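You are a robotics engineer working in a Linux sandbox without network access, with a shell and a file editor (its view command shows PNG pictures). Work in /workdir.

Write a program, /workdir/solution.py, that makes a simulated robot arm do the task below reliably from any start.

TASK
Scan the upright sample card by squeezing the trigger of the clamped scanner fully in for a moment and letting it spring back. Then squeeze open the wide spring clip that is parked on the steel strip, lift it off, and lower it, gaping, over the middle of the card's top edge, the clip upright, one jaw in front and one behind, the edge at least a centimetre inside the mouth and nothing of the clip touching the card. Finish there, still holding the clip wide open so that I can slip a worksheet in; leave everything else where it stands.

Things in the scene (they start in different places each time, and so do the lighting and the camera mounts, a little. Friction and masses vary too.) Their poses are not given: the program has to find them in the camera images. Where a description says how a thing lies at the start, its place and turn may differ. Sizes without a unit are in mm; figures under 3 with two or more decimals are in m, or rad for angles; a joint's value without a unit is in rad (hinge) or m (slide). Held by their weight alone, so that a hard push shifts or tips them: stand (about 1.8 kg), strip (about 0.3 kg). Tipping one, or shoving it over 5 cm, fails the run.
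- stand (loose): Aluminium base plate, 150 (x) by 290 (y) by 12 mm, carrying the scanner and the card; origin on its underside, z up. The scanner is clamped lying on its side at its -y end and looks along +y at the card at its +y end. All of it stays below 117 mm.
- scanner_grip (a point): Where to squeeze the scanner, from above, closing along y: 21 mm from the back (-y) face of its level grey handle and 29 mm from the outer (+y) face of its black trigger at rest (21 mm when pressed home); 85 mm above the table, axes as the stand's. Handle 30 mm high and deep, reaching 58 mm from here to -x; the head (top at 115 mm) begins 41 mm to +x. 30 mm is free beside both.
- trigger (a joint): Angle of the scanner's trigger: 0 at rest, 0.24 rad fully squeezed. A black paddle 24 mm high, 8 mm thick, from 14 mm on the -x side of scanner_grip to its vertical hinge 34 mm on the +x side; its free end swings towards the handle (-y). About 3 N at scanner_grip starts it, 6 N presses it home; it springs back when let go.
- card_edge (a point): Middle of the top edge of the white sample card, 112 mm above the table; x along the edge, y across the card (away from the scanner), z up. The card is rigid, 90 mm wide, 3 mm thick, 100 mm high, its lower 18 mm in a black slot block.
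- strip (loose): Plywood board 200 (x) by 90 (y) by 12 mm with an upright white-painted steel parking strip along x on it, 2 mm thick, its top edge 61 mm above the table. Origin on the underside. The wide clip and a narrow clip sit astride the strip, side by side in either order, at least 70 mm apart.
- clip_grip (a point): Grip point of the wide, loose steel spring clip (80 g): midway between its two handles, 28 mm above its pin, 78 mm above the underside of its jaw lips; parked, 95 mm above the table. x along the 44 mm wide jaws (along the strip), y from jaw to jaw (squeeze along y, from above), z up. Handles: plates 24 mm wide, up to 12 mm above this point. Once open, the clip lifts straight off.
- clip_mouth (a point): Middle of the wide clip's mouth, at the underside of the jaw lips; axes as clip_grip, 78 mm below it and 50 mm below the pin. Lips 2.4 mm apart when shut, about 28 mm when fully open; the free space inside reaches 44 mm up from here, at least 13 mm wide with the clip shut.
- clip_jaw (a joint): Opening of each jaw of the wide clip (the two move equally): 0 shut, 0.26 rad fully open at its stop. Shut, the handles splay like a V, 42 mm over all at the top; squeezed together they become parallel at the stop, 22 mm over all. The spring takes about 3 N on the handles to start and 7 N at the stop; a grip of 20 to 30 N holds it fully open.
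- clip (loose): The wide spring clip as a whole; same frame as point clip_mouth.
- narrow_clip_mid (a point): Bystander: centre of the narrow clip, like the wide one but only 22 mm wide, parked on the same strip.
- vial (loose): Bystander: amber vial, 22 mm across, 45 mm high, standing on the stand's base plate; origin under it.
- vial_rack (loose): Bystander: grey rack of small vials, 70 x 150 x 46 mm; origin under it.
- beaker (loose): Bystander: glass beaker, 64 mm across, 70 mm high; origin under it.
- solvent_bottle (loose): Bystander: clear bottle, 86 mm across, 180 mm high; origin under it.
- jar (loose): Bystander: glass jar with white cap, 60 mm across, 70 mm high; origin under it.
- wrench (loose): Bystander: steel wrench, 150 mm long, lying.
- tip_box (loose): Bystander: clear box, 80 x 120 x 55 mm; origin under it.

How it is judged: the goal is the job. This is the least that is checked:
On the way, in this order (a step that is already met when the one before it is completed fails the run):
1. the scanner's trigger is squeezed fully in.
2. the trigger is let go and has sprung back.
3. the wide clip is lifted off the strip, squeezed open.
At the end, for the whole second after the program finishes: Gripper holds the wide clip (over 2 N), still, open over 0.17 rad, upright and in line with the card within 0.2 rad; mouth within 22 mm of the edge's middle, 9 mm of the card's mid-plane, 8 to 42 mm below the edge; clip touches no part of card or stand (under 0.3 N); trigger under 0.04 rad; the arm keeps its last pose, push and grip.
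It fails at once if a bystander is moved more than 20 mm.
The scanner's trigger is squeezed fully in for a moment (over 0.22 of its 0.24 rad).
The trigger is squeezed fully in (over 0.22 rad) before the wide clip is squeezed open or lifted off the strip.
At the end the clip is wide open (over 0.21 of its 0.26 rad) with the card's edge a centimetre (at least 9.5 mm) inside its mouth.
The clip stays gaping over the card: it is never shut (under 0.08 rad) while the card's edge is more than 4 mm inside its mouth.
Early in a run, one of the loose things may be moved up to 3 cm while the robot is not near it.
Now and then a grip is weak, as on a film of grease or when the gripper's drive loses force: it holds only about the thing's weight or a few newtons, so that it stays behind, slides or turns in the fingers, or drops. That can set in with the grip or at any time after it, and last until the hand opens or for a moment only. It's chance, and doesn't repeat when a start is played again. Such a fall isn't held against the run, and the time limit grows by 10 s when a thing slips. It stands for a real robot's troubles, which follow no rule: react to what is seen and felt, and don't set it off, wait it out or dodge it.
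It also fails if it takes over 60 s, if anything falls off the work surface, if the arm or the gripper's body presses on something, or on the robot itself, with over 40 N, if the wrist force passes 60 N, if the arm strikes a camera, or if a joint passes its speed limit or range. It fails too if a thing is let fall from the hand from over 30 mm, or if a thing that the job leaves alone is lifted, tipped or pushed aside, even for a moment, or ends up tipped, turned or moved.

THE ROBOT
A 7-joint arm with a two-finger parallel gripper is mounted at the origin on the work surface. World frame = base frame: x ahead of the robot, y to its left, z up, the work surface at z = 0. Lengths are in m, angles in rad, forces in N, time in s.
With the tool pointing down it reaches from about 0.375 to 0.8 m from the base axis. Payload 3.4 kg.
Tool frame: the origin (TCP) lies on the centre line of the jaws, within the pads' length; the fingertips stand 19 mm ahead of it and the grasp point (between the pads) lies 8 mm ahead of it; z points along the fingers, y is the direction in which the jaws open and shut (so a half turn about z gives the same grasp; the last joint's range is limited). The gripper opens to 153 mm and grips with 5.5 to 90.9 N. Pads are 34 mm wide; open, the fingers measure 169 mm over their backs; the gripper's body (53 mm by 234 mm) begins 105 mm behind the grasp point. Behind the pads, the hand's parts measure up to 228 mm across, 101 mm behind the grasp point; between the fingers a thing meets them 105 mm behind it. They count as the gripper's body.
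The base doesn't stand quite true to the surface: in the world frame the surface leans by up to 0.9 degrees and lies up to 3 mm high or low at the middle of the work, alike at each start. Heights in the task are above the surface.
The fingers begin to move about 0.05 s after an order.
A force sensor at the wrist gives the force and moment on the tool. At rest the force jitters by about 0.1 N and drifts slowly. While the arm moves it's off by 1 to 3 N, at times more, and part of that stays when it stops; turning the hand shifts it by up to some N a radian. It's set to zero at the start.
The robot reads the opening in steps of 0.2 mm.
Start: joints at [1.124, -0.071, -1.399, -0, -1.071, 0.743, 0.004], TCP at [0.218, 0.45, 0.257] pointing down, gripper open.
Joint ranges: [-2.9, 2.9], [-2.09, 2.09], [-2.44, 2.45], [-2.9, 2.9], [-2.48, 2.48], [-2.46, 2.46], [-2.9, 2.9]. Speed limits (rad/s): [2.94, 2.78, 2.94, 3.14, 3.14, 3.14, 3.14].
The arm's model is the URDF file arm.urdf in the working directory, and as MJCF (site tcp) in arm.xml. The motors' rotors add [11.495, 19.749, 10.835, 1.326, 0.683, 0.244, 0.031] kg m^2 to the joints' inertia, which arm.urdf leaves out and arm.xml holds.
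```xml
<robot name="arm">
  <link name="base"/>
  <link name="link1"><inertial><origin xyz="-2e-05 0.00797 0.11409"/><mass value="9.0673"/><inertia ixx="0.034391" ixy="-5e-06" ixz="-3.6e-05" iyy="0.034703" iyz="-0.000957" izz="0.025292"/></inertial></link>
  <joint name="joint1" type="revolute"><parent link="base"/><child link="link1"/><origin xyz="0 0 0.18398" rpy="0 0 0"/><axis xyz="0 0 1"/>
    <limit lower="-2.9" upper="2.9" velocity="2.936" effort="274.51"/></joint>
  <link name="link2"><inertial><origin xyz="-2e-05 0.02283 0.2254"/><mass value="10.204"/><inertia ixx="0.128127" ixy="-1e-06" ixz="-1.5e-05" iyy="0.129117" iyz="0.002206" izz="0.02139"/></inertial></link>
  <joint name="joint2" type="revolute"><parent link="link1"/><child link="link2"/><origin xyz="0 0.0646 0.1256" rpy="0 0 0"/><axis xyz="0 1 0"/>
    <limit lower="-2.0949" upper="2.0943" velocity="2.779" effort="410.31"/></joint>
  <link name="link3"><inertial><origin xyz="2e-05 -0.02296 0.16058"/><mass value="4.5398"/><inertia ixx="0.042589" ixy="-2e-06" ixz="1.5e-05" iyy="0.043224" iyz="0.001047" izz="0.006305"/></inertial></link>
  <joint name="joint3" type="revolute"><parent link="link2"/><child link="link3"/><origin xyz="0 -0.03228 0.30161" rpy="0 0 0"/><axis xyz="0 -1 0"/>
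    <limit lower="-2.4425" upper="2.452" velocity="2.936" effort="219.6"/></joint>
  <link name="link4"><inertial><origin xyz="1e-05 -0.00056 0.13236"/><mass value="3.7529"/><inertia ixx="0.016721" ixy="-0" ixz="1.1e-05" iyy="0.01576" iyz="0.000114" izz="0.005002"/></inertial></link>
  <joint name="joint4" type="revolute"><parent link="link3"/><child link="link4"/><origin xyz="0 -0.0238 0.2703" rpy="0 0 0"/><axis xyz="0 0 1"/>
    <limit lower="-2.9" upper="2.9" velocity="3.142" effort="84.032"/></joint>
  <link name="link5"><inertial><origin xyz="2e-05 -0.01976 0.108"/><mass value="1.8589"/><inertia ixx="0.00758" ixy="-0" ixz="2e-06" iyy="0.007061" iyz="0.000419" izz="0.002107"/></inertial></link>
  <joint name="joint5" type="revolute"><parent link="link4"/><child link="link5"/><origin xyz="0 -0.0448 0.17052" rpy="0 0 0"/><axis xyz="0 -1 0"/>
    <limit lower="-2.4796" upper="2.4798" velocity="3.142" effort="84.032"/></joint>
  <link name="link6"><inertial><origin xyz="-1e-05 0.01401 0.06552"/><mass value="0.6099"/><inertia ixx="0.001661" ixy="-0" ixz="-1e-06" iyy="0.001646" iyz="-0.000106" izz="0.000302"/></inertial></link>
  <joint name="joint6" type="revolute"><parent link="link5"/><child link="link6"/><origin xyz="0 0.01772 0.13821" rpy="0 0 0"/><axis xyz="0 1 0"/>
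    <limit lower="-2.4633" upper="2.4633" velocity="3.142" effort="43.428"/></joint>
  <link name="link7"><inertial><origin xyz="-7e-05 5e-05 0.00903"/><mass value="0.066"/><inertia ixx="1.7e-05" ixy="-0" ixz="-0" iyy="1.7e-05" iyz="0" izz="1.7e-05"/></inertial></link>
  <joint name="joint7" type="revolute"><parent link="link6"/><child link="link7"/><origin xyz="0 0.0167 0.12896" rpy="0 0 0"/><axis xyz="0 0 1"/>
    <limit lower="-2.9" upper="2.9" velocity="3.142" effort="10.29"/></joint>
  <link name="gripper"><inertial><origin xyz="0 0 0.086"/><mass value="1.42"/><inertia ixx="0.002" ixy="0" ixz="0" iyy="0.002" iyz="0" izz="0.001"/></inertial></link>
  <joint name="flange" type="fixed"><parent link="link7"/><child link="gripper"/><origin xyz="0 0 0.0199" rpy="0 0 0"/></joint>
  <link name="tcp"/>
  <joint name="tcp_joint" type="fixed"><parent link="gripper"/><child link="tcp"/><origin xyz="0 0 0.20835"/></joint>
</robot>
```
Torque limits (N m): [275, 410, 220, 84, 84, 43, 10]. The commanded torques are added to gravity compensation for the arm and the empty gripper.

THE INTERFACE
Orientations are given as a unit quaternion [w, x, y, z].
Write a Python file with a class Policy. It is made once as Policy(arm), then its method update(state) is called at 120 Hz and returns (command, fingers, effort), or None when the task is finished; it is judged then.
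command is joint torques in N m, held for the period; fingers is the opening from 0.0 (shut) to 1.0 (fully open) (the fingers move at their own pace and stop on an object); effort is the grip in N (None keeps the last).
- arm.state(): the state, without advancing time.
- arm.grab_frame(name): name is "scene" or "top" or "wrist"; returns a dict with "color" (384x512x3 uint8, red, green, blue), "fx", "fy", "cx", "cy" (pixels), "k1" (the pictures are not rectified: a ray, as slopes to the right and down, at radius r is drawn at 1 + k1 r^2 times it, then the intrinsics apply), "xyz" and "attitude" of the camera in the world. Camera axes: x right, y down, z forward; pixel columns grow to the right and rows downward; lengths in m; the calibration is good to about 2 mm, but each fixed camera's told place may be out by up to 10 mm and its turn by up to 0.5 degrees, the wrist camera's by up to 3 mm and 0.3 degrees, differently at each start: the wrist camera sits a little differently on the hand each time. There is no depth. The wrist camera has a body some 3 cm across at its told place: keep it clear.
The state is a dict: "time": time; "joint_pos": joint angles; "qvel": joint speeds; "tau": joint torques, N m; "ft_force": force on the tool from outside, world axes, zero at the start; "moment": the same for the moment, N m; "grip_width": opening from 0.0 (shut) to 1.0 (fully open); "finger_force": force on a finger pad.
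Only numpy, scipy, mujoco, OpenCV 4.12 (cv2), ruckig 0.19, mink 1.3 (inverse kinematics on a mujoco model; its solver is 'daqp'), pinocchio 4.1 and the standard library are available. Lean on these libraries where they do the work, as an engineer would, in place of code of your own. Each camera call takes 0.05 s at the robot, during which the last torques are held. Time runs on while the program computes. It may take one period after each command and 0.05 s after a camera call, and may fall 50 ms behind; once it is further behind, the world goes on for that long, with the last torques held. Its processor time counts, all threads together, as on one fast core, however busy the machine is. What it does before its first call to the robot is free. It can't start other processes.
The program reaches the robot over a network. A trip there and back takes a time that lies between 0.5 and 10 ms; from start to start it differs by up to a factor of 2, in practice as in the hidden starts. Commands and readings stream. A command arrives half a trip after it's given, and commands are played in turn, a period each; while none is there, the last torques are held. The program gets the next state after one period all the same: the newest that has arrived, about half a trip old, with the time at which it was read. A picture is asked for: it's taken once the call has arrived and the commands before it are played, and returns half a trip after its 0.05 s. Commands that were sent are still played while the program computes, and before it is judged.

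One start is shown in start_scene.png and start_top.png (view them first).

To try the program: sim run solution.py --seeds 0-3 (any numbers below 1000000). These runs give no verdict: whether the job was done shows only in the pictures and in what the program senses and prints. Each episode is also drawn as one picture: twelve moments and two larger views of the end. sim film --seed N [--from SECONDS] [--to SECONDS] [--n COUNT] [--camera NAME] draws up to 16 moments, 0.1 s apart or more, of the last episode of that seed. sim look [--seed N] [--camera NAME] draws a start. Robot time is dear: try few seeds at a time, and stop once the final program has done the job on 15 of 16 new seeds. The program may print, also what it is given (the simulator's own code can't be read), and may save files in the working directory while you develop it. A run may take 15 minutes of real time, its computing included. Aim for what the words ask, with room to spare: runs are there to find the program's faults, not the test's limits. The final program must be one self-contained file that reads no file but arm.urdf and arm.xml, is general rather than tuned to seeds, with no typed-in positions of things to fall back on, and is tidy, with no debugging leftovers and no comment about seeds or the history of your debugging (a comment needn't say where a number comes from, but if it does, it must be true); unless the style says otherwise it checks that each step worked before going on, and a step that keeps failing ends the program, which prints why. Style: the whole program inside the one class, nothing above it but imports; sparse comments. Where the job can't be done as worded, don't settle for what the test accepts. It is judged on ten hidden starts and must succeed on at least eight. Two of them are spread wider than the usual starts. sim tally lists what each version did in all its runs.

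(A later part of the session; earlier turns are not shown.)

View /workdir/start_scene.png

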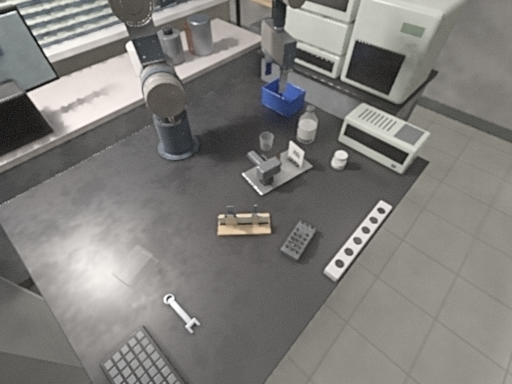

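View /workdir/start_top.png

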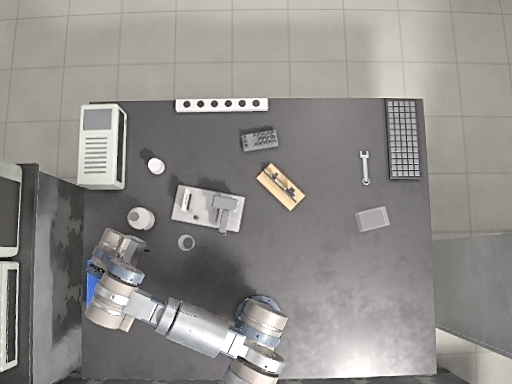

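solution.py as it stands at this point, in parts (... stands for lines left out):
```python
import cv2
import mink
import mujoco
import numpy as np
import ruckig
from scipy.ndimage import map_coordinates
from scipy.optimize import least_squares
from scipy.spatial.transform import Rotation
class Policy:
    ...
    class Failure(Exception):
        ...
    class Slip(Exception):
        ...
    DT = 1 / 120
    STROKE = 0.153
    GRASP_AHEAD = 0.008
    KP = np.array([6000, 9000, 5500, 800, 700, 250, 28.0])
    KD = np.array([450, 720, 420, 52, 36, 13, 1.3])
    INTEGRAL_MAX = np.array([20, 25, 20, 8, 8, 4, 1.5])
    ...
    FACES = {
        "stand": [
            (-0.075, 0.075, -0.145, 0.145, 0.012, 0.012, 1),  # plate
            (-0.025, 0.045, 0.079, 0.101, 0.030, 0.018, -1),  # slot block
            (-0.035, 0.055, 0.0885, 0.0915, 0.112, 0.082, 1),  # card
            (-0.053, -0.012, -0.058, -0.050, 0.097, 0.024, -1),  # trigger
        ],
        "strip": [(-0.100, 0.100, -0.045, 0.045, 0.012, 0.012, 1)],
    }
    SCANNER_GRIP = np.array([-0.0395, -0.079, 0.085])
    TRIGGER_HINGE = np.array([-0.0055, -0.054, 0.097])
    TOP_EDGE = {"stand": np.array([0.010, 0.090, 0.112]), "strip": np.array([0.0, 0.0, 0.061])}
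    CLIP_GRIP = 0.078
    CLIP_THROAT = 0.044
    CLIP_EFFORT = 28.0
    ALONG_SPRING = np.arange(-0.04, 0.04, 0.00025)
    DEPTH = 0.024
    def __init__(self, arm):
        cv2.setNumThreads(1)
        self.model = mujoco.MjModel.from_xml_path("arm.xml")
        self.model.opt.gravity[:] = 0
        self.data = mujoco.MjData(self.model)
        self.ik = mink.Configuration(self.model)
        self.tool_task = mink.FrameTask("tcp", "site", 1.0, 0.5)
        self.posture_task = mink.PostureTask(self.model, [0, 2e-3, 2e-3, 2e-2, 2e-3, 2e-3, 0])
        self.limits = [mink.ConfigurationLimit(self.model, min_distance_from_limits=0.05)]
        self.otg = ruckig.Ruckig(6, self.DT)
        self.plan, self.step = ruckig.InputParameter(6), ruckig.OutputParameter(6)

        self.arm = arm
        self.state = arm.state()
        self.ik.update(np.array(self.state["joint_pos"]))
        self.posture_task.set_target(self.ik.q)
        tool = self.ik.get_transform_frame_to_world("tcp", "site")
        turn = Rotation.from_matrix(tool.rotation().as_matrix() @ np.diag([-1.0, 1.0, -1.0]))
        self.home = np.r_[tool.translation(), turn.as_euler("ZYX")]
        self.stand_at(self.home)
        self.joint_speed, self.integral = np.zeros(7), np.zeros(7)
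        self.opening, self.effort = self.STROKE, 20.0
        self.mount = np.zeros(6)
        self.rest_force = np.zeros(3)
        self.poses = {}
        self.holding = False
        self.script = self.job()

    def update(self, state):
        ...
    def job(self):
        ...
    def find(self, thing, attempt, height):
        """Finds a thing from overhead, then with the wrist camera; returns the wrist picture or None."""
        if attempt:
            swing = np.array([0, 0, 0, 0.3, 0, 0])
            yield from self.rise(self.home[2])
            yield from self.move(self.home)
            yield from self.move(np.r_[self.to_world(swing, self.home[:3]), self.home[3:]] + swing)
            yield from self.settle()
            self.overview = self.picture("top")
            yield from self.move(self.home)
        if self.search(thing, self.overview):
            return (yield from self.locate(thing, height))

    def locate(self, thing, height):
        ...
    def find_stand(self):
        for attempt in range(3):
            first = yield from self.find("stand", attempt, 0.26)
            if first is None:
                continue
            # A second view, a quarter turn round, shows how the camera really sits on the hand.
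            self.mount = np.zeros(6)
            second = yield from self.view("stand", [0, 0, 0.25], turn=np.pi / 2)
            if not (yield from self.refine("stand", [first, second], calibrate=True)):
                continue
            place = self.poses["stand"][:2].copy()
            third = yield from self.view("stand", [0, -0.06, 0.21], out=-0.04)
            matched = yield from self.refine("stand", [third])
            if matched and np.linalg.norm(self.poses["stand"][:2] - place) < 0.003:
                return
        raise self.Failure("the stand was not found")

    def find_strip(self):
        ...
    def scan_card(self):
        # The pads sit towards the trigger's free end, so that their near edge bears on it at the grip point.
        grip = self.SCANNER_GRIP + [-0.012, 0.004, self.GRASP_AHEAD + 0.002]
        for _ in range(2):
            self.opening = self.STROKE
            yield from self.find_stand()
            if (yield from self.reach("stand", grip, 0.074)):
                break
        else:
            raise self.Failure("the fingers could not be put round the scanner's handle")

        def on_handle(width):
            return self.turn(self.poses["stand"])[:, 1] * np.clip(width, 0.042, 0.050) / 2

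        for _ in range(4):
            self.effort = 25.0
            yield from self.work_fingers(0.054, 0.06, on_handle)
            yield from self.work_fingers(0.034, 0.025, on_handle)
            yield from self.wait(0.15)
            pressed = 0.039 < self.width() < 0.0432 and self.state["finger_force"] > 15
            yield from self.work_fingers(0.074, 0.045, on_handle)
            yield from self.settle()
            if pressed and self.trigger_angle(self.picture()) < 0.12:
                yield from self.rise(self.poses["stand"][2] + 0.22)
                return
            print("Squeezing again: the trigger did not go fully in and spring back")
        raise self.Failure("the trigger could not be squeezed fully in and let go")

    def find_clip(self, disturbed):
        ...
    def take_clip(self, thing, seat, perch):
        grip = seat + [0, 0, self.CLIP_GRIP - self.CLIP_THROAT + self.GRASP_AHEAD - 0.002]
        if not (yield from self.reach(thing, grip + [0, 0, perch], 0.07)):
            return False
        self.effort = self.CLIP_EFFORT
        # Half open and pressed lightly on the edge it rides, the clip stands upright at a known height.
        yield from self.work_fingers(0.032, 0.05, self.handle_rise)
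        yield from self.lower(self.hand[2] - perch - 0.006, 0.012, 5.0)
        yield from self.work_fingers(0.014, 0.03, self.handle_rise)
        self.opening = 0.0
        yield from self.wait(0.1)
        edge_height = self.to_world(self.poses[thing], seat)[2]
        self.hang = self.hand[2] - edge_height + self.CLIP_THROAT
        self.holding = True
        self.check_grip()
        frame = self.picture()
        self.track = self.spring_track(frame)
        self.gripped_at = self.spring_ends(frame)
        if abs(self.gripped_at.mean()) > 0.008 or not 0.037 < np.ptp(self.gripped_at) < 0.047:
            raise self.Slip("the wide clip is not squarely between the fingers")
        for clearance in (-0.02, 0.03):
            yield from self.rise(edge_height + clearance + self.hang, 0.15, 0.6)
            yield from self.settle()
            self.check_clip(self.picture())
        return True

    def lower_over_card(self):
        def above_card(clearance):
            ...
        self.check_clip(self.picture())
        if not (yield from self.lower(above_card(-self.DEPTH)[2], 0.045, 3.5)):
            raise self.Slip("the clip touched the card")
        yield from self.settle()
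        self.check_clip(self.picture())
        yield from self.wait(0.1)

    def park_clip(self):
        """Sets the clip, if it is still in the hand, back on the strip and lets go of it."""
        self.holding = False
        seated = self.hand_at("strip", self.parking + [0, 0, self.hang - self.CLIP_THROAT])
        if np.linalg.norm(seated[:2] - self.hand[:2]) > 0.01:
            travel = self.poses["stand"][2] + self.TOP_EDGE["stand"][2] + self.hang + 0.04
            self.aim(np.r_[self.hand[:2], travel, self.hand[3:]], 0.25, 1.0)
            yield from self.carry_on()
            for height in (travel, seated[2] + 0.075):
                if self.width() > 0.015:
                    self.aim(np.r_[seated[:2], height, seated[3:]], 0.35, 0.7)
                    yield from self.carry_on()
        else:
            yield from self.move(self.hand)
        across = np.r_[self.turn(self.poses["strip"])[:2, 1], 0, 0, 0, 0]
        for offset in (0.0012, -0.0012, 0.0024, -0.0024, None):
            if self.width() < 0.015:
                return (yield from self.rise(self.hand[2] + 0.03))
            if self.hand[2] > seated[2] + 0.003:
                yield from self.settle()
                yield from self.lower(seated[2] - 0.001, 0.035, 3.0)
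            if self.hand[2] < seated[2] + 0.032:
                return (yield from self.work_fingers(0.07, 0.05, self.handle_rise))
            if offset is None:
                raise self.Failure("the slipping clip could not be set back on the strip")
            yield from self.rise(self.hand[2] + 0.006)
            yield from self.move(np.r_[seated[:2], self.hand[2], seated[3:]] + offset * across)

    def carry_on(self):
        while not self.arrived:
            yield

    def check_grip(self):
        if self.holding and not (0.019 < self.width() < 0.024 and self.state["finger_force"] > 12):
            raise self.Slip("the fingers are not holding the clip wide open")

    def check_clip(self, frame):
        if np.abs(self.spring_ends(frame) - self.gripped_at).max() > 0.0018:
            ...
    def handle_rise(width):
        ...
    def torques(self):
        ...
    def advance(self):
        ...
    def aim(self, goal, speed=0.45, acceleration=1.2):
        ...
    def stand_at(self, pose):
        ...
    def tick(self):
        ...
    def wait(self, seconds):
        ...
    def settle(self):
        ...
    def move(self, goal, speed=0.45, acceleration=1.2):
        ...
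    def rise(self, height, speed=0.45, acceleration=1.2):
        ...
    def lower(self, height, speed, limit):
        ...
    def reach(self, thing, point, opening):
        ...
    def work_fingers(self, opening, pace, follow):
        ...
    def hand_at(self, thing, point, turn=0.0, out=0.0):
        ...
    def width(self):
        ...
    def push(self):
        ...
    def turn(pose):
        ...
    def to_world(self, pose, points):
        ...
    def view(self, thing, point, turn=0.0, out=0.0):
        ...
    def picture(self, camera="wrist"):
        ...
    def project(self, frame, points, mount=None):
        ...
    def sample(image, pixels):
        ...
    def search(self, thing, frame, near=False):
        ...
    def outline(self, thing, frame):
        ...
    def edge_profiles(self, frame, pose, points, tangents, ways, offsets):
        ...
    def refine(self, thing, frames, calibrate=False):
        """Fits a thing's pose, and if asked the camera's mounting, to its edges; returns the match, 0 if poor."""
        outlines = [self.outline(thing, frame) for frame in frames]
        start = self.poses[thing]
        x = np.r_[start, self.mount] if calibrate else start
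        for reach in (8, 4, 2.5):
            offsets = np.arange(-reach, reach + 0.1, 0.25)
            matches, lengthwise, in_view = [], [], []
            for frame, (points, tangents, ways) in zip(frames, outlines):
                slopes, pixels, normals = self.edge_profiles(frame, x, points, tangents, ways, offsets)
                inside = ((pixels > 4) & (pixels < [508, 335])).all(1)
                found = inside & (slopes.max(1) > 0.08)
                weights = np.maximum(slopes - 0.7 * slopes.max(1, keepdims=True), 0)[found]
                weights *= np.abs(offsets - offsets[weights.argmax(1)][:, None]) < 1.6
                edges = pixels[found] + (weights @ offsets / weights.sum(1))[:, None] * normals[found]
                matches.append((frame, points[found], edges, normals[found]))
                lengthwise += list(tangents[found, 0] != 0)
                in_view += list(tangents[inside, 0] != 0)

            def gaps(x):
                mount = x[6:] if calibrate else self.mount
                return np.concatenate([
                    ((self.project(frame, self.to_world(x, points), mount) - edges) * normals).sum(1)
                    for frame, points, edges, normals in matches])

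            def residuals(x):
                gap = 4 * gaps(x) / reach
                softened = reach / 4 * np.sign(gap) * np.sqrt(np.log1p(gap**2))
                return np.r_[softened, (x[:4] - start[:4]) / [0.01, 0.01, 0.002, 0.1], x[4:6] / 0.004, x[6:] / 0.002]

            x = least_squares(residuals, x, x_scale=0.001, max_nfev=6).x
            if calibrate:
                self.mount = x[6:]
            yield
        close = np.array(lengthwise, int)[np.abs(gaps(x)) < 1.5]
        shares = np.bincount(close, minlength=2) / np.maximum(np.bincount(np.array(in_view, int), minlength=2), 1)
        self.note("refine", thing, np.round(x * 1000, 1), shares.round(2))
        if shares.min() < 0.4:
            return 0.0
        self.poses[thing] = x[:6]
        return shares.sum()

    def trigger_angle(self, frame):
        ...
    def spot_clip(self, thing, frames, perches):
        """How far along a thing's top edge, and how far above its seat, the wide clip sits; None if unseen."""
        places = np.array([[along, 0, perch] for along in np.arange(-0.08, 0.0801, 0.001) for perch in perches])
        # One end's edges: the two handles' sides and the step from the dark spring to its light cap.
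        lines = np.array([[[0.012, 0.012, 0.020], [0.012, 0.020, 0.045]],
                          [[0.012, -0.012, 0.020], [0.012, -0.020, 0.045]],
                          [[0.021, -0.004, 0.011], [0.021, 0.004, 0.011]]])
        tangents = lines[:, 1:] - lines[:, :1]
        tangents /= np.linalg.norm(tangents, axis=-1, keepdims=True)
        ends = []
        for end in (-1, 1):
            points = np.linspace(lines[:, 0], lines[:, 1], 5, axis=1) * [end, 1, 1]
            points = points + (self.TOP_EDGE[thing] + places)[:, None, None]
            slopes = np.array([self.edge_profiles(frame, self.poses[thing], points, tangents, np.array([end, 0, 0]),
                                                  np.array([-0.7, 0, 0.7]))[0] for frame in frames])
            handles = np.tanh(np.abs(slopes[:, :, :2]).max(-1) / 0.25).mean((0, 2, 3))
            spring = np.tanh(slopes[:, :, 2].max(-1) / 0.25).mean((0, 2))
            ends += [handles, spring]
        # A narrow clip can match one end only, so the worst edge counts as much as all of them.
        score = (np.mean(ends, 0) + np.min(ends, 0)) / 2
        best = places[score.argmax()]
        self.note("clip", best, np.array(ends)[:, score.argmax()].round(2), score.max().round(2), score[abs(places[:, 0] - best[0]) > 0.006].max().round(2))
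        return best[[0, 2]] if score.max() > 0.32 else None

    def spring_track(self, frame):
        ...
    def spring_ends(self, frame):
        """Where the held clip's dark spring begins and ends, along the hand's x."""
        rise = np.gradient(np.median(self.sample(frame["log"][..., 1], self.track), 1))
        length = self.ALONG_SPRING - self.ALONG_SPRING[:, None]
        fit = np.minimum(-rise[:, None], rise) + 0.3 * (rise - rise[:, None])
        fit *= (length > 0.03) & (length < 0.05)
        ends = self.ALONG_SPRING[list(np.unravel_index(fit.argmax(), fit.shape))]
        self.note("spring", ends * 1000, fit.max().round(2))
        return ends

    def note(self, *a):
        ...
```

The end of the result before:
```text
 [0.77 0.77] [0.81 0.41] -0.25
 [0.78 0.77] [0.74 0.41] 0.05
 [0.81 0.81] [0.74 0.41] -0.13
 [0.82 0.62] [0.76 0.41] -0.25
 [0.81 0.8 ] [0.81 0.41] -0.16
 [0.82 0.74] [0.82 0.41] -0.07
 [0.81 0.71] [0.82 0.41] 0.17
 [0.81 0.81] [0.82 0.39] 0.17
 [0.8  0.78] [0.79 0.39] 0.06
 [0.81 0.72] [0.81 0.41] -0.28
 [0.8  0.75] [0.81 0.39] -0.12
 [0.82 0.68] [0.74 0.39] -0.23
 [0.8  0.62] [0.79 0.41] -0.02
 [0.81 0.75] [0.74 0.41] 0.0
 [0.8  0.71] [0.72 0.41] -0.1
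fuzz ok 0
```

```bash
cd /workdir; python - <<'E'
exec(open('dev/ed.py').read())
import re
s=re.sub(r'^ +self\.note\(.*\n','',s,flags=re.M)
s=s[:s.index("\n    def note(")]
rep('''        if shares.min() < 0.4:
            return 0.0
        self.poses[thing] = x[:6]
        return shares.sum()
''','''        if shares.min() < 0.4:
            return 0.0
        self.poses[thing] = x[:6]
        return shares.min()
''')
between("    def park_clip","    def check_grip",'''    def park_clip(self):
        """Sets the clip, if it is still in the hand, back on the strip and lets go of it."""
        self.holding = False
        seated = self.hand_at("strip", self.parking + [0, 0, self.hang - self.CLIP_THROAT])
        height = min(self.hand[2], seated[2] + 0.075)
        if np.linalg.norm(seated[:2] - self.hand[:2]) > 0.01:
            travel = self.poses["stand"][2] + self.TOP_EDGE["stand"][2] + self.hang + 0.04
            yield from self.move(np.r_[self.hand[:2], travel, self.hand[3:]], 0.25, 1.0)
            yield from self.move(np.r_[seated[:2], travel, seated[3:]], 0.35, 0.7)
            height = seated[2] + 0.075
        across = np.r_[self.turn(self.poses["strip"])[:2, 1], 0, 0, 0, 0]
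        # Lips that have nearly shut may land on the strip's edge, and are then tried a little to either side.
        for offset in (0.0, 0.0012, -0.0012, 0.0024, -0.0024):
            yield from self.move(np.r_[seated[:2], height, seated[3:]] + offset * across, 0.25, 0.7)
            yield from self.settle()
            if self.width() > 0.015:
                yield from self.lower(seated[2] - 0.001, 0.035, 3.0)
            if self.width() <= 0.015:
                yield from self.rise(self.hand[2] + 0.03)
                return
            if self.hand[2] < seated[2] + 0.032:
                yield from self.work_fingers(0.07, 0.05, self.handle_rise)
                return
            height = self.hand[2] + 0.006
            yield from self.rise(height)
        raise self.Failure("the slipping clip could not be set back on the strip")

''')
rep('''        self.holding = False
        self.script''','''        self.overview = self.parking = self.hang = self.track = self.gripped_at = None
        self.holding = False
        self.script''')
rep('''        ends = self.ALONG_SPRING[list(np.unravel_index(fit.argmax(), fit.shape))]
        return ends''','''        return self.ALONG_SPRING[list(np.unravel_index(fit.argmax(), fit.shape))]''')
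rep('''        best = places[score.argmax()]
        return best[[0, 2]] if''','''        return places[score.argmax(), [0, 2]] if''')
rep('''        if self.search(thing, self.overview):
            return (yield from self.locate(thing, height))
''','''        if not self.search(thing, self.overview):
            return None
        return (yield from self.locate(thing, height))
''')
rep('''        fits = []
''','''        # The stand's plate looks the same both ways round; the parts on it decide.
        fits = []
''')
rep('''            # A second view, a quarter turn round, shows how the camera really sits on the hand.
            self.mount = np.zeros(6)
''','''            # A second view, a quarter turn round, shows how the camera really sits on the hand.
''')
rep('''            first = yield from self.find("stand"''','''            self.mount = np.zeros(6)
            first = yield from self.find("stand"''')
rep('''        # The pads sit towards the trigger's free end, so that their near edge bears on it at the grip point.''','''        # The pads sit towards the trigger's free end, so that their hinge-side edge bears near the grip point.''')
rep('''        def on_handle(width):
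''','''        # The hand follows the trigger in, so that the back finger stays on the handle.
        def on_handle(width):
''')
rep('''        self.hang = self.hand[2]''','''        # How far the clip's mouth hangs below the TCP.
        self.hang = self.hand[2]''')
save()
E
awk 'length>120{print FILENAME": "FNR" "length}' solution.py; cat solution.py
```

```text
import cv2
import mink
import mujoco
import numpy as np
import ruckig
from scipy.ndimage import map_coordinates
from scipy.optimize import least_squares
from scipy.spatial.transform import Rotation


class Policy:
    """Squeezes the scanner's trigger, then holds the wide clip open over the card's edge.

    The job is a generator that is stepped once per control period. Poses, of the hand
    and of things, are [x, y, z, yaw, pitch, roll]; the hand's has zero angles when it
    points down with its camera on the +x side.
    """

    class Failure(Exception):
        pass

    class Slip(Exception):
        pass

    DT = 1 / 120
    STROKE = 0.153
    GRASP_AHEAD = 0.008
    KP = np.array([6000, 9000, 5500, 800, 700, 250, 28.0])
    KD = np.array([450, 720, 420, 52, 36, 13, 1.3])
    INTEGRAL_MAX = np.array([20, 25, 20, 8, 8, 4, 1.5])

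    # Top faces in a thing's own frame: x0, x1, y0, y1, z, side height, +1 bright or -1 dark.
    # Where the parts sit on the stand was measured in wrist pictures.
    FACES = {
        "stand": [
            (-0.075, 0.075, -0.145, 0.145, 0.012, 0.012, 1),  # plate
            (-0.025, 0.045, 0.079, 0.101, 0.030, 0.018, -1),  # slot block
            (-0.035, 0.055, 0.0885, 0.0915, 0.112, 0.082, 1),  # card
            (-0.053, -0.012, -0.058, -0.050, 0.097, 0.024, -1),  # trigger
        ],
        "strip": [(-0.100, 0.100, -0.045, 0.045, 0.012, 0.012, 1)],
    }
    SCANNER_GRIP = np.array([-0.0395, -0.079, 0.085])
    TRIGGER_HINGE = np.array([-0.0055, -0.054, 0.097])
    TOP_EDGE = {"stand": np.array([0.010, 0.090, 0.112]), "strip": np.array([0.0, 0.0, 0.061])}
    CLIP_GRIP = 0.078
    CLIP_THROAT = 0.044
    CLIP_EFFORT = 28.0
    ALONG_SPRING = np.arange(-0.04, 0.04, 0.00025)
    DEPTH = 0.024

    def __init__(self, arm):
        cv2.setNumThreads(1)
        self.model = mujoco.MjModel.from_xml_path("arm.xml")
        self.model.opt.gravity[:] = 0
        self.data = mujoco.MjData(self.model)
        self.ik = mink.Configuration(self.model)
        self.tool_task = mink.FrameTask("tcp", "site", 1.0, 0.5)
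        self.posture_task = mink.PostureTask(self.model, [0, 2e-3, 2e-3, 2e-2, 2e-3, 2e-3, 0])
        self.limits = [mink.ConfigurationLimit(self.model, min_distance_from_limits=0.05)]
        self.otg = ruckig.Ruckig(6, self.DT)
        self.plan, self.step = ruckig.InputParameter(6), ruckig.OutputParameter(6)

        self.arm = arm
        self.state = arm.state()
        self.ik.update(np.array(self.state["joint_pos"]))
        self.posture_task.set_target(self.ik.q)
        tool = self.ik.get_transform_frame_to_world("tcp", "site")
        turn = Rotation.from_matrix(tool.rotation().as_matrix() @ np.diag([-1.0, 1.0, -1.0]))
        self.home = np.r_[tool.translation(), turn.as_euler("ZYX")]
        self.stand_at(self.home)
        self.joint_speed, self.integral = np.zeros(7), np.zeros(7)
        self.opening, self.effort = self.STROKE, 20.0
        self.mount = np.zeros(6)
        self.rest_force = np.zeros(3)
        self.poses = {}
        self.overview = self.parking = self.hang = self.track = self.gripped_at = None
        self.holding = False
        self.script = self.job()

    def update(self, state):
        self.state = state
        try:
            next(self.script)
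        except StopIteration:
            return None
        except self.Failure as reason:
            print(f"Stopped: {reason}")
            return None
        return self.torques(), self.opening / self.STROKE, self.effort

    # The job

    def job(self):
        self.overview = self.picture("top")
        yield from self.scan_card()
        yield from self.find_strip()
        for attempt in range(4):
            thing, seat, perch = yield from self.find_clip(disturbed=attempt > 0)
            try:
                if (yield from self.take_clip(thing, seat, perch)):
                    yield from self.lower_over_card()
                    print("Done: the clip is held open over the card.")
                    return
            except self.Slip as reason:
                print(f"Gripping again: {reason}")
                yield from self.park_clip()
        raise self.Failure("the clip could not be held")

    def find(self, thing, attempt, height):
        """Finds a thing from overhead, then with the wrist camera; returns the wrist picture or None."""
        if attempt:
            swing = np.array([0, 0, 0, 0.3, 0, 0])
            yield from self.rise(self.home[2])
            yield from self.move(self.home)
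            yield from self.move(np.r_[self.to_world(swing, self.home[:3]), self.home[3:]] + swing)
            yield from self.settle()
            self.overview = self.picture("top")
            yield from self.move(self.home)
        if not self.search(thing, self.overview):
            return None
        return (yield from self.locate(thing, height))

    def locate(self, thing, height):
        frame = yield from self.view(thing, [0, 0, height], out=-0.035 if thing == "stand" else 0.01)
        if not self.search(thing, frame, near=True):
            return None
        # The stand's plate looks the same both ways round; the parts on it decide.
        fits = []
        for half_turn in (0, np.pi) if thing == "stand" else (0,):
            self.poses[thing] = self.poses[thing] + [0, 0, 0, half_turn, 0, 0]
            fits.append(((yield from self.refine(thing, [frame])), self.poses[thing]))
        match, self.poses[thing] = max(fits, key=lambda fit: fit[0])
        return frame if match else None

    def find_stand(self):
        for attempt in range(3):
            self.mount = np.zeros(6)
            first = yield from self.find("stand", attempt, 0.26)
            if first is None:
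                continue
            # A second view, a quarter turn round, shows how the camera really sits on the hand.
            second = yield from self.view("stand", [0, 0, 0.25], turn=np.pi / 2)
            if not (yield from self.refine("stand", [first, second], calibrate=True)):
                continue
            place = self.poses["stand"][:2].copy()
            third = yield from self.view("stand", [0, -0.06, 0.21], out=-0.04)
            matched = yield from self.refine("stand", [third])
            if matched and np.linalg.norm(self.poses["stand"][:2] - place) < 0.003:
                return
        raise self.Failure("the stand was not found")

    def find_strip(self):
        self.opening = self.STROKE
        for attempt in range(3):
            if (yield from self.find("strip", attempt, 0.24)) is not None:
                return
        raise self.Failure("the strip was not found")

    def scan_card(self):
        # The pads sit towards the trigger's free end, so that their hinge-side edge bears near the grip point.
        grip = self.SCANNER_GRIP + [-0.012, 0.004, self.GRASP_AHEAD + 0.002]
        for _ in range(2):
            self.opening = self.STROKE
            yield from self.find_stand()
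            if (yield from self.reach("stand", grip, 0.074)):
                break
        else:
            raise self.Failure("the fingers could not be put round the scanner's handle")

        # The hand follows the trigger in, so that the back finger stays on the handle.
        def on_handle(width):
            return self.turn(self.poses["stand"])[:, 1] * np.clip(width, 0.042, 0.050) / 2

        for _ in range(4):
            self.effort = 25.0
            yield from self.work_fingers(0.054, 0.06, on_handle)
            yield from self.work_fingers(0.034, 0.025, on_handle)
            yield from self.wait(0.15)
            pressed = 0.039 < self.width() < 0.0432 and self.state["finger_force"] > 15
            yield from self.work_fingers(0.074, 0.045, on_handle)
            yield from self.settle()
            if pressed and self.trigger_angle(self.picture()) < 0.12:
                yield from self.rise(self.poses["stand"][2] + 0.22)
                return
            print("Squeezing again: the trigger did not go fully in and spring back")
        raise self.Failure("the trigger could not be squeezed fully in and let go")

    def find_clip(self, disturbed):
        """The thing the clip is astride, the point of its top edge under the clip, and the gap above that."""
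        self.opening = self.STROKE
        for thing in ("strip", "stand") if disturbed else ("strip", "strip"):
            edge = self.TOP_EDGE[thing]
            yield from self.rise(self.poses[thing][2] + edge[2] + 0.18)
            far = yield from self.view(thing, edge + [0, 0, 0.18], out=0.01)
            if thing == "strip" and not self.search(thing, far, near=True):
                continue
            near = yield from self.view(thing, edge + [0, 0, 0.15], out=-0.05)
            if not (yield from self.refine(thing, [far, near])):
                continue
            spot = self.spot_clip(thing, [far, near], np.arange(0, 0.041, 0.004) if disturbed else [0.0])
            if spot is not None:
                seat = edge + [spot[0], 0, 0]
                if thing == "strip":
                    self.parking = seat
                return thing, seat, spot[1]
        raise self.Failure("the wide clip is on neither the strip nor the card" if disturbed
                           else "the wide clip was not found on the strip")

    def take_clip(self, thing, seat, perch):
        grip = seat + [0, 0, self.CLIP_GRIP - self.CLIP_THROAT + self.GRASP_AHEAD - 0.002]
        if not (yield from self.reach(thing, grip + [0, 0, perch], 0.07)):
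            return False
        self.effort = self.CLIP_EFFORT
        # Half open and pressed lightly on the edge it rides, the clip stands upright at a known height.
        yield from self.work_fingers(0.032, 0.05, self.handle_rise)
        yield from self.lower(self.hand[2] - perch - 0.006, 0.012, 5.0)
        yield from self.work_fingers(0.014, 0.03, self.handle_rise)
        self.opening = 0.0
        yield from self.wait(0.1)
        edge_height = self.to_world(self.poses[thing], seat)[2]
        # How far the clip's mouth hangs below the TCP.
        self.hang = self.hand[2] - edge_height + self.CLIP_THROAT
        self.holding = True
        self.check_grip()
        frame = self.picture()
        self.track = self.spring_track(frame)
        self.gripped_at = self.spring_ends(frame)
        if abs(self.gripped_at.mean()) > 0.008 or not 0.037 < np.ptp(self.gripped_at) < 0.047:
            raise self.Slip("the wide clip is not squarely between the fingers")
        for clearance in (-0.02, 0.03):
            yield from self.rise(edge_height + clearance + self.hang, 0.15, 0.6)
            yield from self.settle()
            self.check_clip(self.picture())
        return True

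    def lower_over_card(self):
        def above_card(clearance):
            return self.hand_at("stand", self.TOP_EDGE["stand"] + [0, 0, self.hang + clearance])

        yield from self.rise(above_card(0.035)[2], 0.2, 0.7)
        for _ in range(2):
            yield from self.move(above_card(0.035), 0.35, 0.7)
            yield from self.settle()
            frame = self.picture()
            self.check_clip(frame)
            if (yield from self.refine("stand", [frame])):
                break
            yield from self.locate("stand", 0.26)
        else:
            raise self.Failure("the card was not found again")
        yield from self.move(above_card(0.012), 0.15, 0.6)
        yield from self.settle()
        self.check_clip(self.picture())
        if not (yield from self.lower(above_card(-self.DEPTH)[2], 0.045, 3.5)):
            raise self.Slip("the clip touched the card")
        yield from self.settle()
        self.check_clip(self.picture())
        yield from self.wait(0.1)

    def park_clip(self):
        """Sets the clip, if it is still in the hand, back on the strip and lets go of it."""
        self.holding = False
        seated = self.hand_at("strip", self.parking + [0, 0, self.hang - self.CLIP_THROAT])
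        height = min(self.hand[2], seated[2] + 0.075)
        if np.linalg.norm(seated[:2] - self.hand[:2]) > 0.01:
            travel = self.poses["stand"][2] + self.TOP_EDGE["stand"][2] + self.hang + 0.04
            yield from self.move(np.r_[self.hand[:2], travel, self.hand[3:]], 0.25, 1.0)
            yield from self.move(np.r_[seated[:2], travel, seated[3:]], 0.35, 0.7)
            height = seated[2] + 0.075
        across = np.r_[self.turn(self.poses["strip"])[:2, 1], 0, 0, 0, 0]
        # Lips that have nearly shut may land on the strip's edge, and are then tried a little to either side.
        for offset in (0.0, 0.0012, -0.0012, 0.0024, -0.0024):
            yield from self.move(np.r_[seated[:2], height, seated[3:]] + offset * across, 0.25, 0.7)
            yield from self.settle()
            if self.width() > 0.015:
                yield from self.lower(seated[2] - 0.001, 0.035, 3.0)
            if self.width() <= 0.015:
                yield from self.rise(self.hand[2] + 0.03)
                return
            if self.hand[2] < seated[2] + 0.032:
                yield from self.work_fingers(0.07, 0.05, self.handle_rise)
                return
            height = self.hand[2] + 0.006
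            yield from self.rise(height)
        raise self.Failure("the slipping clip could not be set back on the strip")

    def check_grip(self):
        if self.holding and not (0.019 < self.width() < 0.024 and self.state["finger_force"] > 12):
            raise self.Slip("the fingers are not holding the clip wide open")

    def check_clip(self, frame):
        if np.abs(self.spring_ends(frame) - self.gripped_at).max() > 0.0018:
            raise self.Slip("the clip has moved in the fingers")

    @staticmethod
    def handle_rise(width):
        """The handles' tips swing up round the pin as they are squeezed together."""
        return np.array([0, 0, np.sqrt(0.042**2 - (np.clip(width, 0.022, 0.042) / 2) ** 2)])

    # Motion

    def torques(self):
        if not self.arrived:
            self.advance()
        turn = mink.SO3.from_matrix(self.turn(self.hand) @ np.diag([-1.0, 1.0, -1.0]))
        self.tool_task.set_target(mink.SE3.from_rotation_and_translation(turn, self.hand[:3]))
        speed = mink.solve_ik(self.ik, [self.tool_task, self.posture_task], self.DT, "daqp", 1e-3,
                              limits=self.limits)
        speed /= max(1.0, np.abs(speed).max() / 2.2)
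        error = self.ik.q - self.state["joint_pos"]
        speed_error = self.joint_speed - self.state["qvel"]
        self.ik.integrate_inplace(speed, self.DT)
        self.data.qpos[:], self.data.qvel[:] = self.ik.q, speed
        self.data.qacc[:] = np.clip((speed - self.joint_speed) / self.DT, -8, 8)
        mujoco.mj_inverse(self.model, self.data)
        self.joint_speed = speed
        self.integral = np.clip(self.integral + 4 * self.KP * error * self.DT,
                                -self.INTEGRAL_MAX, self.INTEGRAL_MAX)
        return self.data.qfrc_inverse + self.KP * error + self.KD * speed_error + self.integral
< truncated lines 321-327 >
...nization = ruckig.Synchronization.No
            result = self.otg.update(self.plan, self.step)
        self.step.pass_to_input(self.plan)
        self.hand = np.array(self.step.new_position)
        if result != ruckig.Result.Working:
            self.stand_at(np.array(self.plan.target_position))

    def aim(self, goal, speed=0.45, acceleration=1.2):
        scale = np.array([1, 1, 1, 3.0, 2, 2])
        self.plan.synchronization = ruckig.Synchronization.Phase
        self.plan.target_position = np.where(np.abs(goal - self.hand) < 1e-6, self.hand, goal)
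        self.plan.max_velocity = speed * scale
        self.plan.max_acceleration = acceleration * scale
        self.plan.max_jerk = 6 * acceleration * scale
        self.arrived = False

    def stand_at(self, pose):
        self.plan.current_position = self.hand = pose
        self.plan.current_velocity = self.plan.current_acceleration = np.zeros(6)
        self.arrived = True

    def tick(self):
        yield
        self.check_grip()

    def wait(self, seconds):
        for _ in range(round(seconds / self.DT)):
            yield from self.tick()

    def settle(self):
        yield from self.wait(0.1)
        forces = []
        for _ in range(8):
            yield from self.tick()
            forces.append(self.state["ft_force"])
        self.rest_force = np.mean(forces, 0)

    def move(self, goal, speed=0.45, acceleration=1.2):
        self.aim(goal, speed, acceleration)
        while not self.arrived:
            yield from self.tick()

    def rise(self, height, speed=0.45, acceleration=1.2):
        if height > self.hand[2] + 0.002:
            yield from self.move(np.r_[self.hand[:2], height, self.hand[3:]], speed, acceleration)

    def lower(self, height, speed, limit):
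        """Goes straight down; stops and returns False on meeting more than the limit's force."""
        self.aim(np.r_[self.hand[:2], height, self.hand[3:]], speed, 0.5)
        while not self.arrived:
            yield from self.tick()
            if self.push()[2] > limit:
                self.stand_at(self.hand)
                return False
        return True

    def reach(self, thing, point, opening):
        """Brings the fingers down round a point of a thing; backs off and returns False if they hit something."""
        self.opening = opening
        above = self.hand_at(thing, point + [0, 0, 0.036])
        yield from self.move(np.r_[above[:2], above[2] + 0.03, above[3:]])
        yield from self.move(above)
        yield from self.settle()
        if abs(self.width() - opening) < 0.004 and (yield from self.lower(above[2] - 0.036, 0.055, 8.0)):
            yield from self.settle()
            return True
        print("Looking again: the fingers did not get down freely")
        yield from self.rise(self.poses[thing][2] + 0.24)
        return False

    def work_fingers(self, opening, pace, follow):
        """Ramps the opening while the hand shifts by follow(width) and gives way to outside forces."""
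        start = self.hand[:3] - follow(self.width())
        give = np.zeros(3)
        steps = round(abs(opening - self.width()) / pace / self.DT) + 2
        for self.opening in np.linspace(self.width(), opening, steps):
            push = self.push()
            give = np.clip(give + 0.001 * (push - np.clip(push, -1.5, 1.5)) * self.DT, -0.005, 0.005)
            goal = np.r_[start + follow(self.width()) + give, self.hand[3:]]
            self.stand_at(self.hand + 0.25 * (goal - self.hand))
            yield

    def hand_at(self, thing, point, turn=0.0, out=0.0):
        """The hand pointing down at a point of a thing, its wrist wound the least, shifted towards its camera."""
        pose = self.poses[thing]
        place = self.to_world(pose, np.asarray(point))
        outward = np.arctan2(place[1], place[0])
        yaw = outward + (pose[3] + turn - outward + np.pi / 2) % np.pi - np.pi / 2
        return np.r_[place + out * np.array([np.cos(yaw), np.sin(yaw), 0]), yaw, 0, 0]

    def width(self):
        return self.state["grip_width"] * self.STROKE

    def push(self):
        return self.state["ft_force"] - self.rest_force

    # Vision

    @staticmethod
    def turn(pose):
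        return Rotation.from_euler("ZYX", pose[3:6]).as_matrix()

    def to_world(self, pose, points):
        return points @ self.turn(pose).T + pose[:3]

    def view(self, thing, point, turn=0.0, out=0.0):
        yield from self.move(self.hand_at(thing, point, turn, out))
        yield from self.settle()
        return self.picture()

    def picture(self, camera="wrist"):
        frame = dict(self.arm.grab_frame(camera), camera=camera)
        frame["turn"] = Rotation.from_quat(frame["attitude"], scalar_first=True).as_matrix()
        frame["log"] = cv2.GaussianBlur(np.log(frame["color"].astype("f4") + 20), (0, 0), 0.7)
        return frame

    def project(self, frame, points, mount=None):
        seen = (points - frame["xyz"]) @ frame["turn"]
        if frame["camera"] == "wrist":
            mount = self.mount if mount is None else mount
            seen = (seen - mount[:3]) @ Rotation.from_rotvec(mount[3:]).as_matrix()
        slope = seen[..., :2] / seen[..., 2:]
        slope = slope * (1 + frame["k1"] * (slope**2).sum(-1, keepdims=True))
        return slope * [frame["fx"], frame["fy"]] + [frame["cx"], frame["cy"]]

    @staticmethod
    def sample(image, pixels):
        return map_coordinates(image, [pixels[..., 1], pixels[..., 0]], order=1, mode="nearest")

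    def search(self, thing, frame, near=False):
        """Finds a thing's base plate as a bright rectangle, near its last pose or anywhere in reach."""
        x0, x1, y0, y1, height = self.FACES[thing][0][:5]
        size = (x1 - x0, y1 - y0)
        if near:
            pose, cell = self.poses[thing], 0.003
            xs, ys = (c + np.arange(-0.23, 0.23, cell) for c in pose[:2])
            yaws = pose[3] + np.radians(np.arange(-20, 21, 2))
        else:
            pose, cell = np.zeros(6), 0.005
            xs, ys = np.arange(0.1, 1.0, cell), np.arange(-0.75, 0.75, cell)
            yaws = np.radians(np.arange(-90, 90, 4))
        x, y = np.meshgrid(xs, ys, indexing="ij")
        pixels = self.project(frame, np.stack([x, y, np.full_like(x, pose[2] + height)], -1)).astype("f4")
        plan = cv2.remap(frame["log"], pixels, None, cv2.INTER_LINEAR, borderMode=cv2.BORDER_REPLICATE)
        wooden = cv2.blur(plan[..., 0] - plan[..., 2], (round(0.08 / cell),) * 2)
        wooden = wooden - np.median(wooden) > 0.09
        allowed = wooden if thing == "strip" else ~wooden
        if not near:
            allowed = allowed & (np.hypot(x, y) > 0.3) & (np.hypot(x, y) < 0.85)
        slope = np.array(np.gradient(cv2.GaussianBlur(plan[..., 0], (0, 0), 1.0)))
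        slope /= np.maximum(np.hypot(*slope), 0.04)
        pad, best = 60, (0.0,)
        for yaw in yaws:
            axes = np.array([[np.cos(yaw), np.sin(yaw)], [-np.sin(yaw), np.cos(yaw)]], "f4")
            sides = []
            for k in (0, 1):
                rise = np.tensordot(axes[k], slope, 1)
                rise = np.pad(rise * np.abs(rise), pad)
                along = np.linspace(-0.45, 0.45, 10)[:, None] * size[1 - k] * axes[1 - k]
                for sign in (-1, 1):
                    shifts = np.rint((along + sign * size[k] / 2 * axes[k]) / cell + pad).astype(int)
                    sides.append(-sign * sum(rise[i:i + len(xs), j:j + len(ys)] for i, j in shifts) / 10)
            score = (np.mean(sides, 0) + np.min(sides, 0)) / 2 * allowed
            i = score.argmax()
            best = max(best, (score.flat[i], x.flat[i], y.flat[i], yaw))
        if best[0] < 0.4:
            return False
        self.poses[thing] = np.r_[best[1:3], pose[2], best[3], pose[4:]]
        return True

    def outline(self, thing, frame):
        """Points on the top faces' edges whose side faces are out of sight, with the way to the bright side."""
        pose = self.poses[thing]
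        eye = (frame["xyz"] - pose[:3]) @ self.turn(pose)
        rows = []
        for x0, x1, y0, y1, z, side, sign in self.FACES[thing]:
            corners = np.array([[x0, y0, z], [x1, y0, z], [x1, y1, z], [x0, y1, z]])
            for a, b in zip(corners, np.roll(corners, -1, 0)):
                length = np.linalg.norm(b - a)
                outward = np.cross(b - a, [0, 0, 1]) / length
                if length > 0.02 and (eye - a) @ outward * side / (eye[2] - z) < 0.0008:
                    for share in np.linspace(0.08, 0.92, 6 + int(length / 0.012)):
                        rows.append([a + share * (b - a), (b - a) / length, -sign * outward])
        return np.array(rows).transpose(1, 0, 2)

    def edge_profiles(self, frame, pose, points, tangents, ways, offsets):
        """Brightness slope across model edges at pixel offsets; also the edges' pixels and normals."""
        pixels, ahead, aside = (self.project(frame, self.to_world(pose, points + 0.001 * shift))
                                for shift in (0, tangents, ways))
        normals = (ahead - pixels)[..., ::-1] * [1, -1]
        normals /= np.linalg.norm(normals, axis=-1, keepdims=True)
        normals *= np.sign((normals * (aside - pixels)).sum(-1, keepdims=True))
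        line = pixels[..., None, :] + offsets[:, None] * normals[..., None, :]
        red, half = frame["color"][..., 0].astype("f4"), 0.7 * normals[..., None, :]
        after, before = self.sample(red, line + half), self.sample(red, line - half)
        scale = (after + before).mean(-1, keepdims=True) / 2 + 20
        return (after - before) / scale, pixels, normals

    def refine(self, thing, frames, calibrate=False):
        """Fits a thing's pose, and if asked the camera's mounting, to its edges; returns the match, 0 if poor."""
        outlines = [self.outline(thing, frame) for frame in frames]
        start = self.poses[thing]
        x = np.r_[start, self.mount] if calibrate else start
        for reach in (8, 4, 2.5):
            offsets = np.arange(-reach, reach + 0.1, 0.25)
            matches, lengthwise, in_view = [], [], []
            for frame, (points, tangents, ways) in zip(frames, outlines):
                slopes, pixels, normals = self.edge_profiles(frame, x, points, tangents, ways, offsets)
                inside = ((pixels > 4) & (pixels < [508, 335])).all(1)
                found = inside & (slopes.max(1) > 0.08)
                weights = np.maximum(slopes - 0.7 * slopes.max(1, keepdims=True), 0)[found]
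                weights *= np.abs(offsets - offsets[weights.argmax(1)][:, None]) < 1.6
                edges = pixels[found] + (weights @ offsets / weights.sum(1))[:, None] * normals[found]
                matches.append((frame, points[found], edges, normals[found]))
                lengthwise += list(tangents[found, 0] != 0)
                in_view += list(tangents[inside, 0] != 0)

            def gaps(x):
                mount = x[6:] if calibrate else self.mount
                return np.concatenate([
                    ((self.project(frame, self.to_world(x, points), mount) - edges) * normals).sum(1)
                    for frame, points, edges, normals in matches])

            def residuals(x):
                gap = 4 * gaps(x) / reach
                softened = reach / 4 * np.sign(gap) * np.sqrt(np.log1p(gap**2))
                return np.r_[softened, (x[:4] - start[:4]) / [0.01, 0.01, 0.002, 0.1], x[4:6] / 0.004, x[6:] / 0.002]

            x = least_squares(residuals, x, x_scale=0.001, max_nfev=6).x
            if calibrate:
                self.mount = x[6:]
            yield
        close = np.array(lengthwise, int)[np.abs(gaps(x)) < 1.5]
        shares = np.bincount(close, minlength=2) / np.maximum(np.bincount(np.array(in_view, int), minlength=2), 1)
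        if shares.min() < 0.4:
            return 0.0
        self.poses[thing] = x[:6]
        return shares.min()

    def trigger_angle(self, frame):
        angle, shift, radius, side = np.meshgrid(np.arange(-0.06, 0.3, 0.01), np.arange(-0.003, 0.0031, 0.0005),
                                                 np.linspace(0.009, 0.04, 12), [-1, 1], indexing="ij")
        tangents = -np.stack([np.cos(angle), np.sin(angle), np.zeros_like(angle)], -1)
        ways = side[..., None] * np.array([0, 1, 0])
        points = self.TRIGGER_HINGE + radius[..., None] * tangents + 0.004 * ways + shift[..., None] * [0, 1, 0]
        slopes = self.edge_profiles(frame, self.poses["stand"], points, tangents, ways, np.zeros(1))[0]
        scores = slopes.mean((2, 3, 4))
        return angle[..., 0, 0].flat[scores.argmax()]

    def spot_clip(self, thing, frames, perches):
        """How far along a thing's top edge, and how far above its seat, the wide clip sits; None if unseen."""
        places = np.array([[along, 0, perch] for along in np.arange(-0.08, 0.0801, 0.001) for perch in perches])
        # One end's edges: the two handles' sides and the step from the dark spring to its light cap.
        lines = np.array([[[0.012, 0.012, 0.020], [0.012, 0.020, 0.045]],
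                          [[0.012, -0.012, 0.020], [0.012, -0.020, 0.045]],
                          [[0.021, -0.004, 0.011], [0.021, 0.004, 0.011]]])
        tangents = lines[:, 1:] - lines[:, :1]
        tangents /= np.linalg.norm(tangents, axis=-1, keepdims=True)
        ends = []
        for end in (-1, 1):
            points = np.linspace(lines[:, 0], lines[:, 1], 5, axis=1) * [end, 1, 1]
            points = points + (self.TOP_EDGE[thing] + places)[:, None, None]
            slopes = np.array([self.edge_profiles(frame, self.poses[thing], points, tangents, np.array([end, 0, 0]),
                                                  np.array([-0.7, 0, 0.7]))[0] for frame in frames])
            handles = np.tanh(np.abs(slopes[:, :, :2]).max(-1) / 0.25).mean((0, 2, 3))
            spring = np.tanh(slopes[:, :, 2].max(-1) / 0.25).mean((0, 2))
            ends += [handles, spring]
        # A narrow clip can match one end only, so the worst edge counts as much as all of them.
        score = (np.mean(ends, 0) + np.min(ends, 0)) / 2
        return places[score.argmax(), [0, 2]] if score.max() > 0.32 else None

    def spring_track(self, frame):
        """The wrist picture's pixels along the top of a held clip's spring."""
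        x, y = np.meshgrid(self.ALONG_SPRING, np.linspace(-0.003, 0.003, 7), indexing="ij")
        return self.project(frame, self.to_world(self.hand, np.stack([x, y, np.full_like(x, -0.033)], -1)))

    def spring_ends(self, frame):
        """Where the held clip's dark spring begins and ends, along the hand's x."""
        rise = np.gradient(np.median(self.sample(frame["log"][..., 1], self.track), 1))
        length = self.ALONG_SPRING - self.ALONG_SPRING[:, None]
        fit = np.minimum(-rise[:, None], rise) + 0.3 * (rise - rise[:, None])
        fit *= (length > 0.03) & (length < 0.05)
        return self.ALONG_SPRING[list(np.unravel_index(fit.argmax(), fit.shape))]
```

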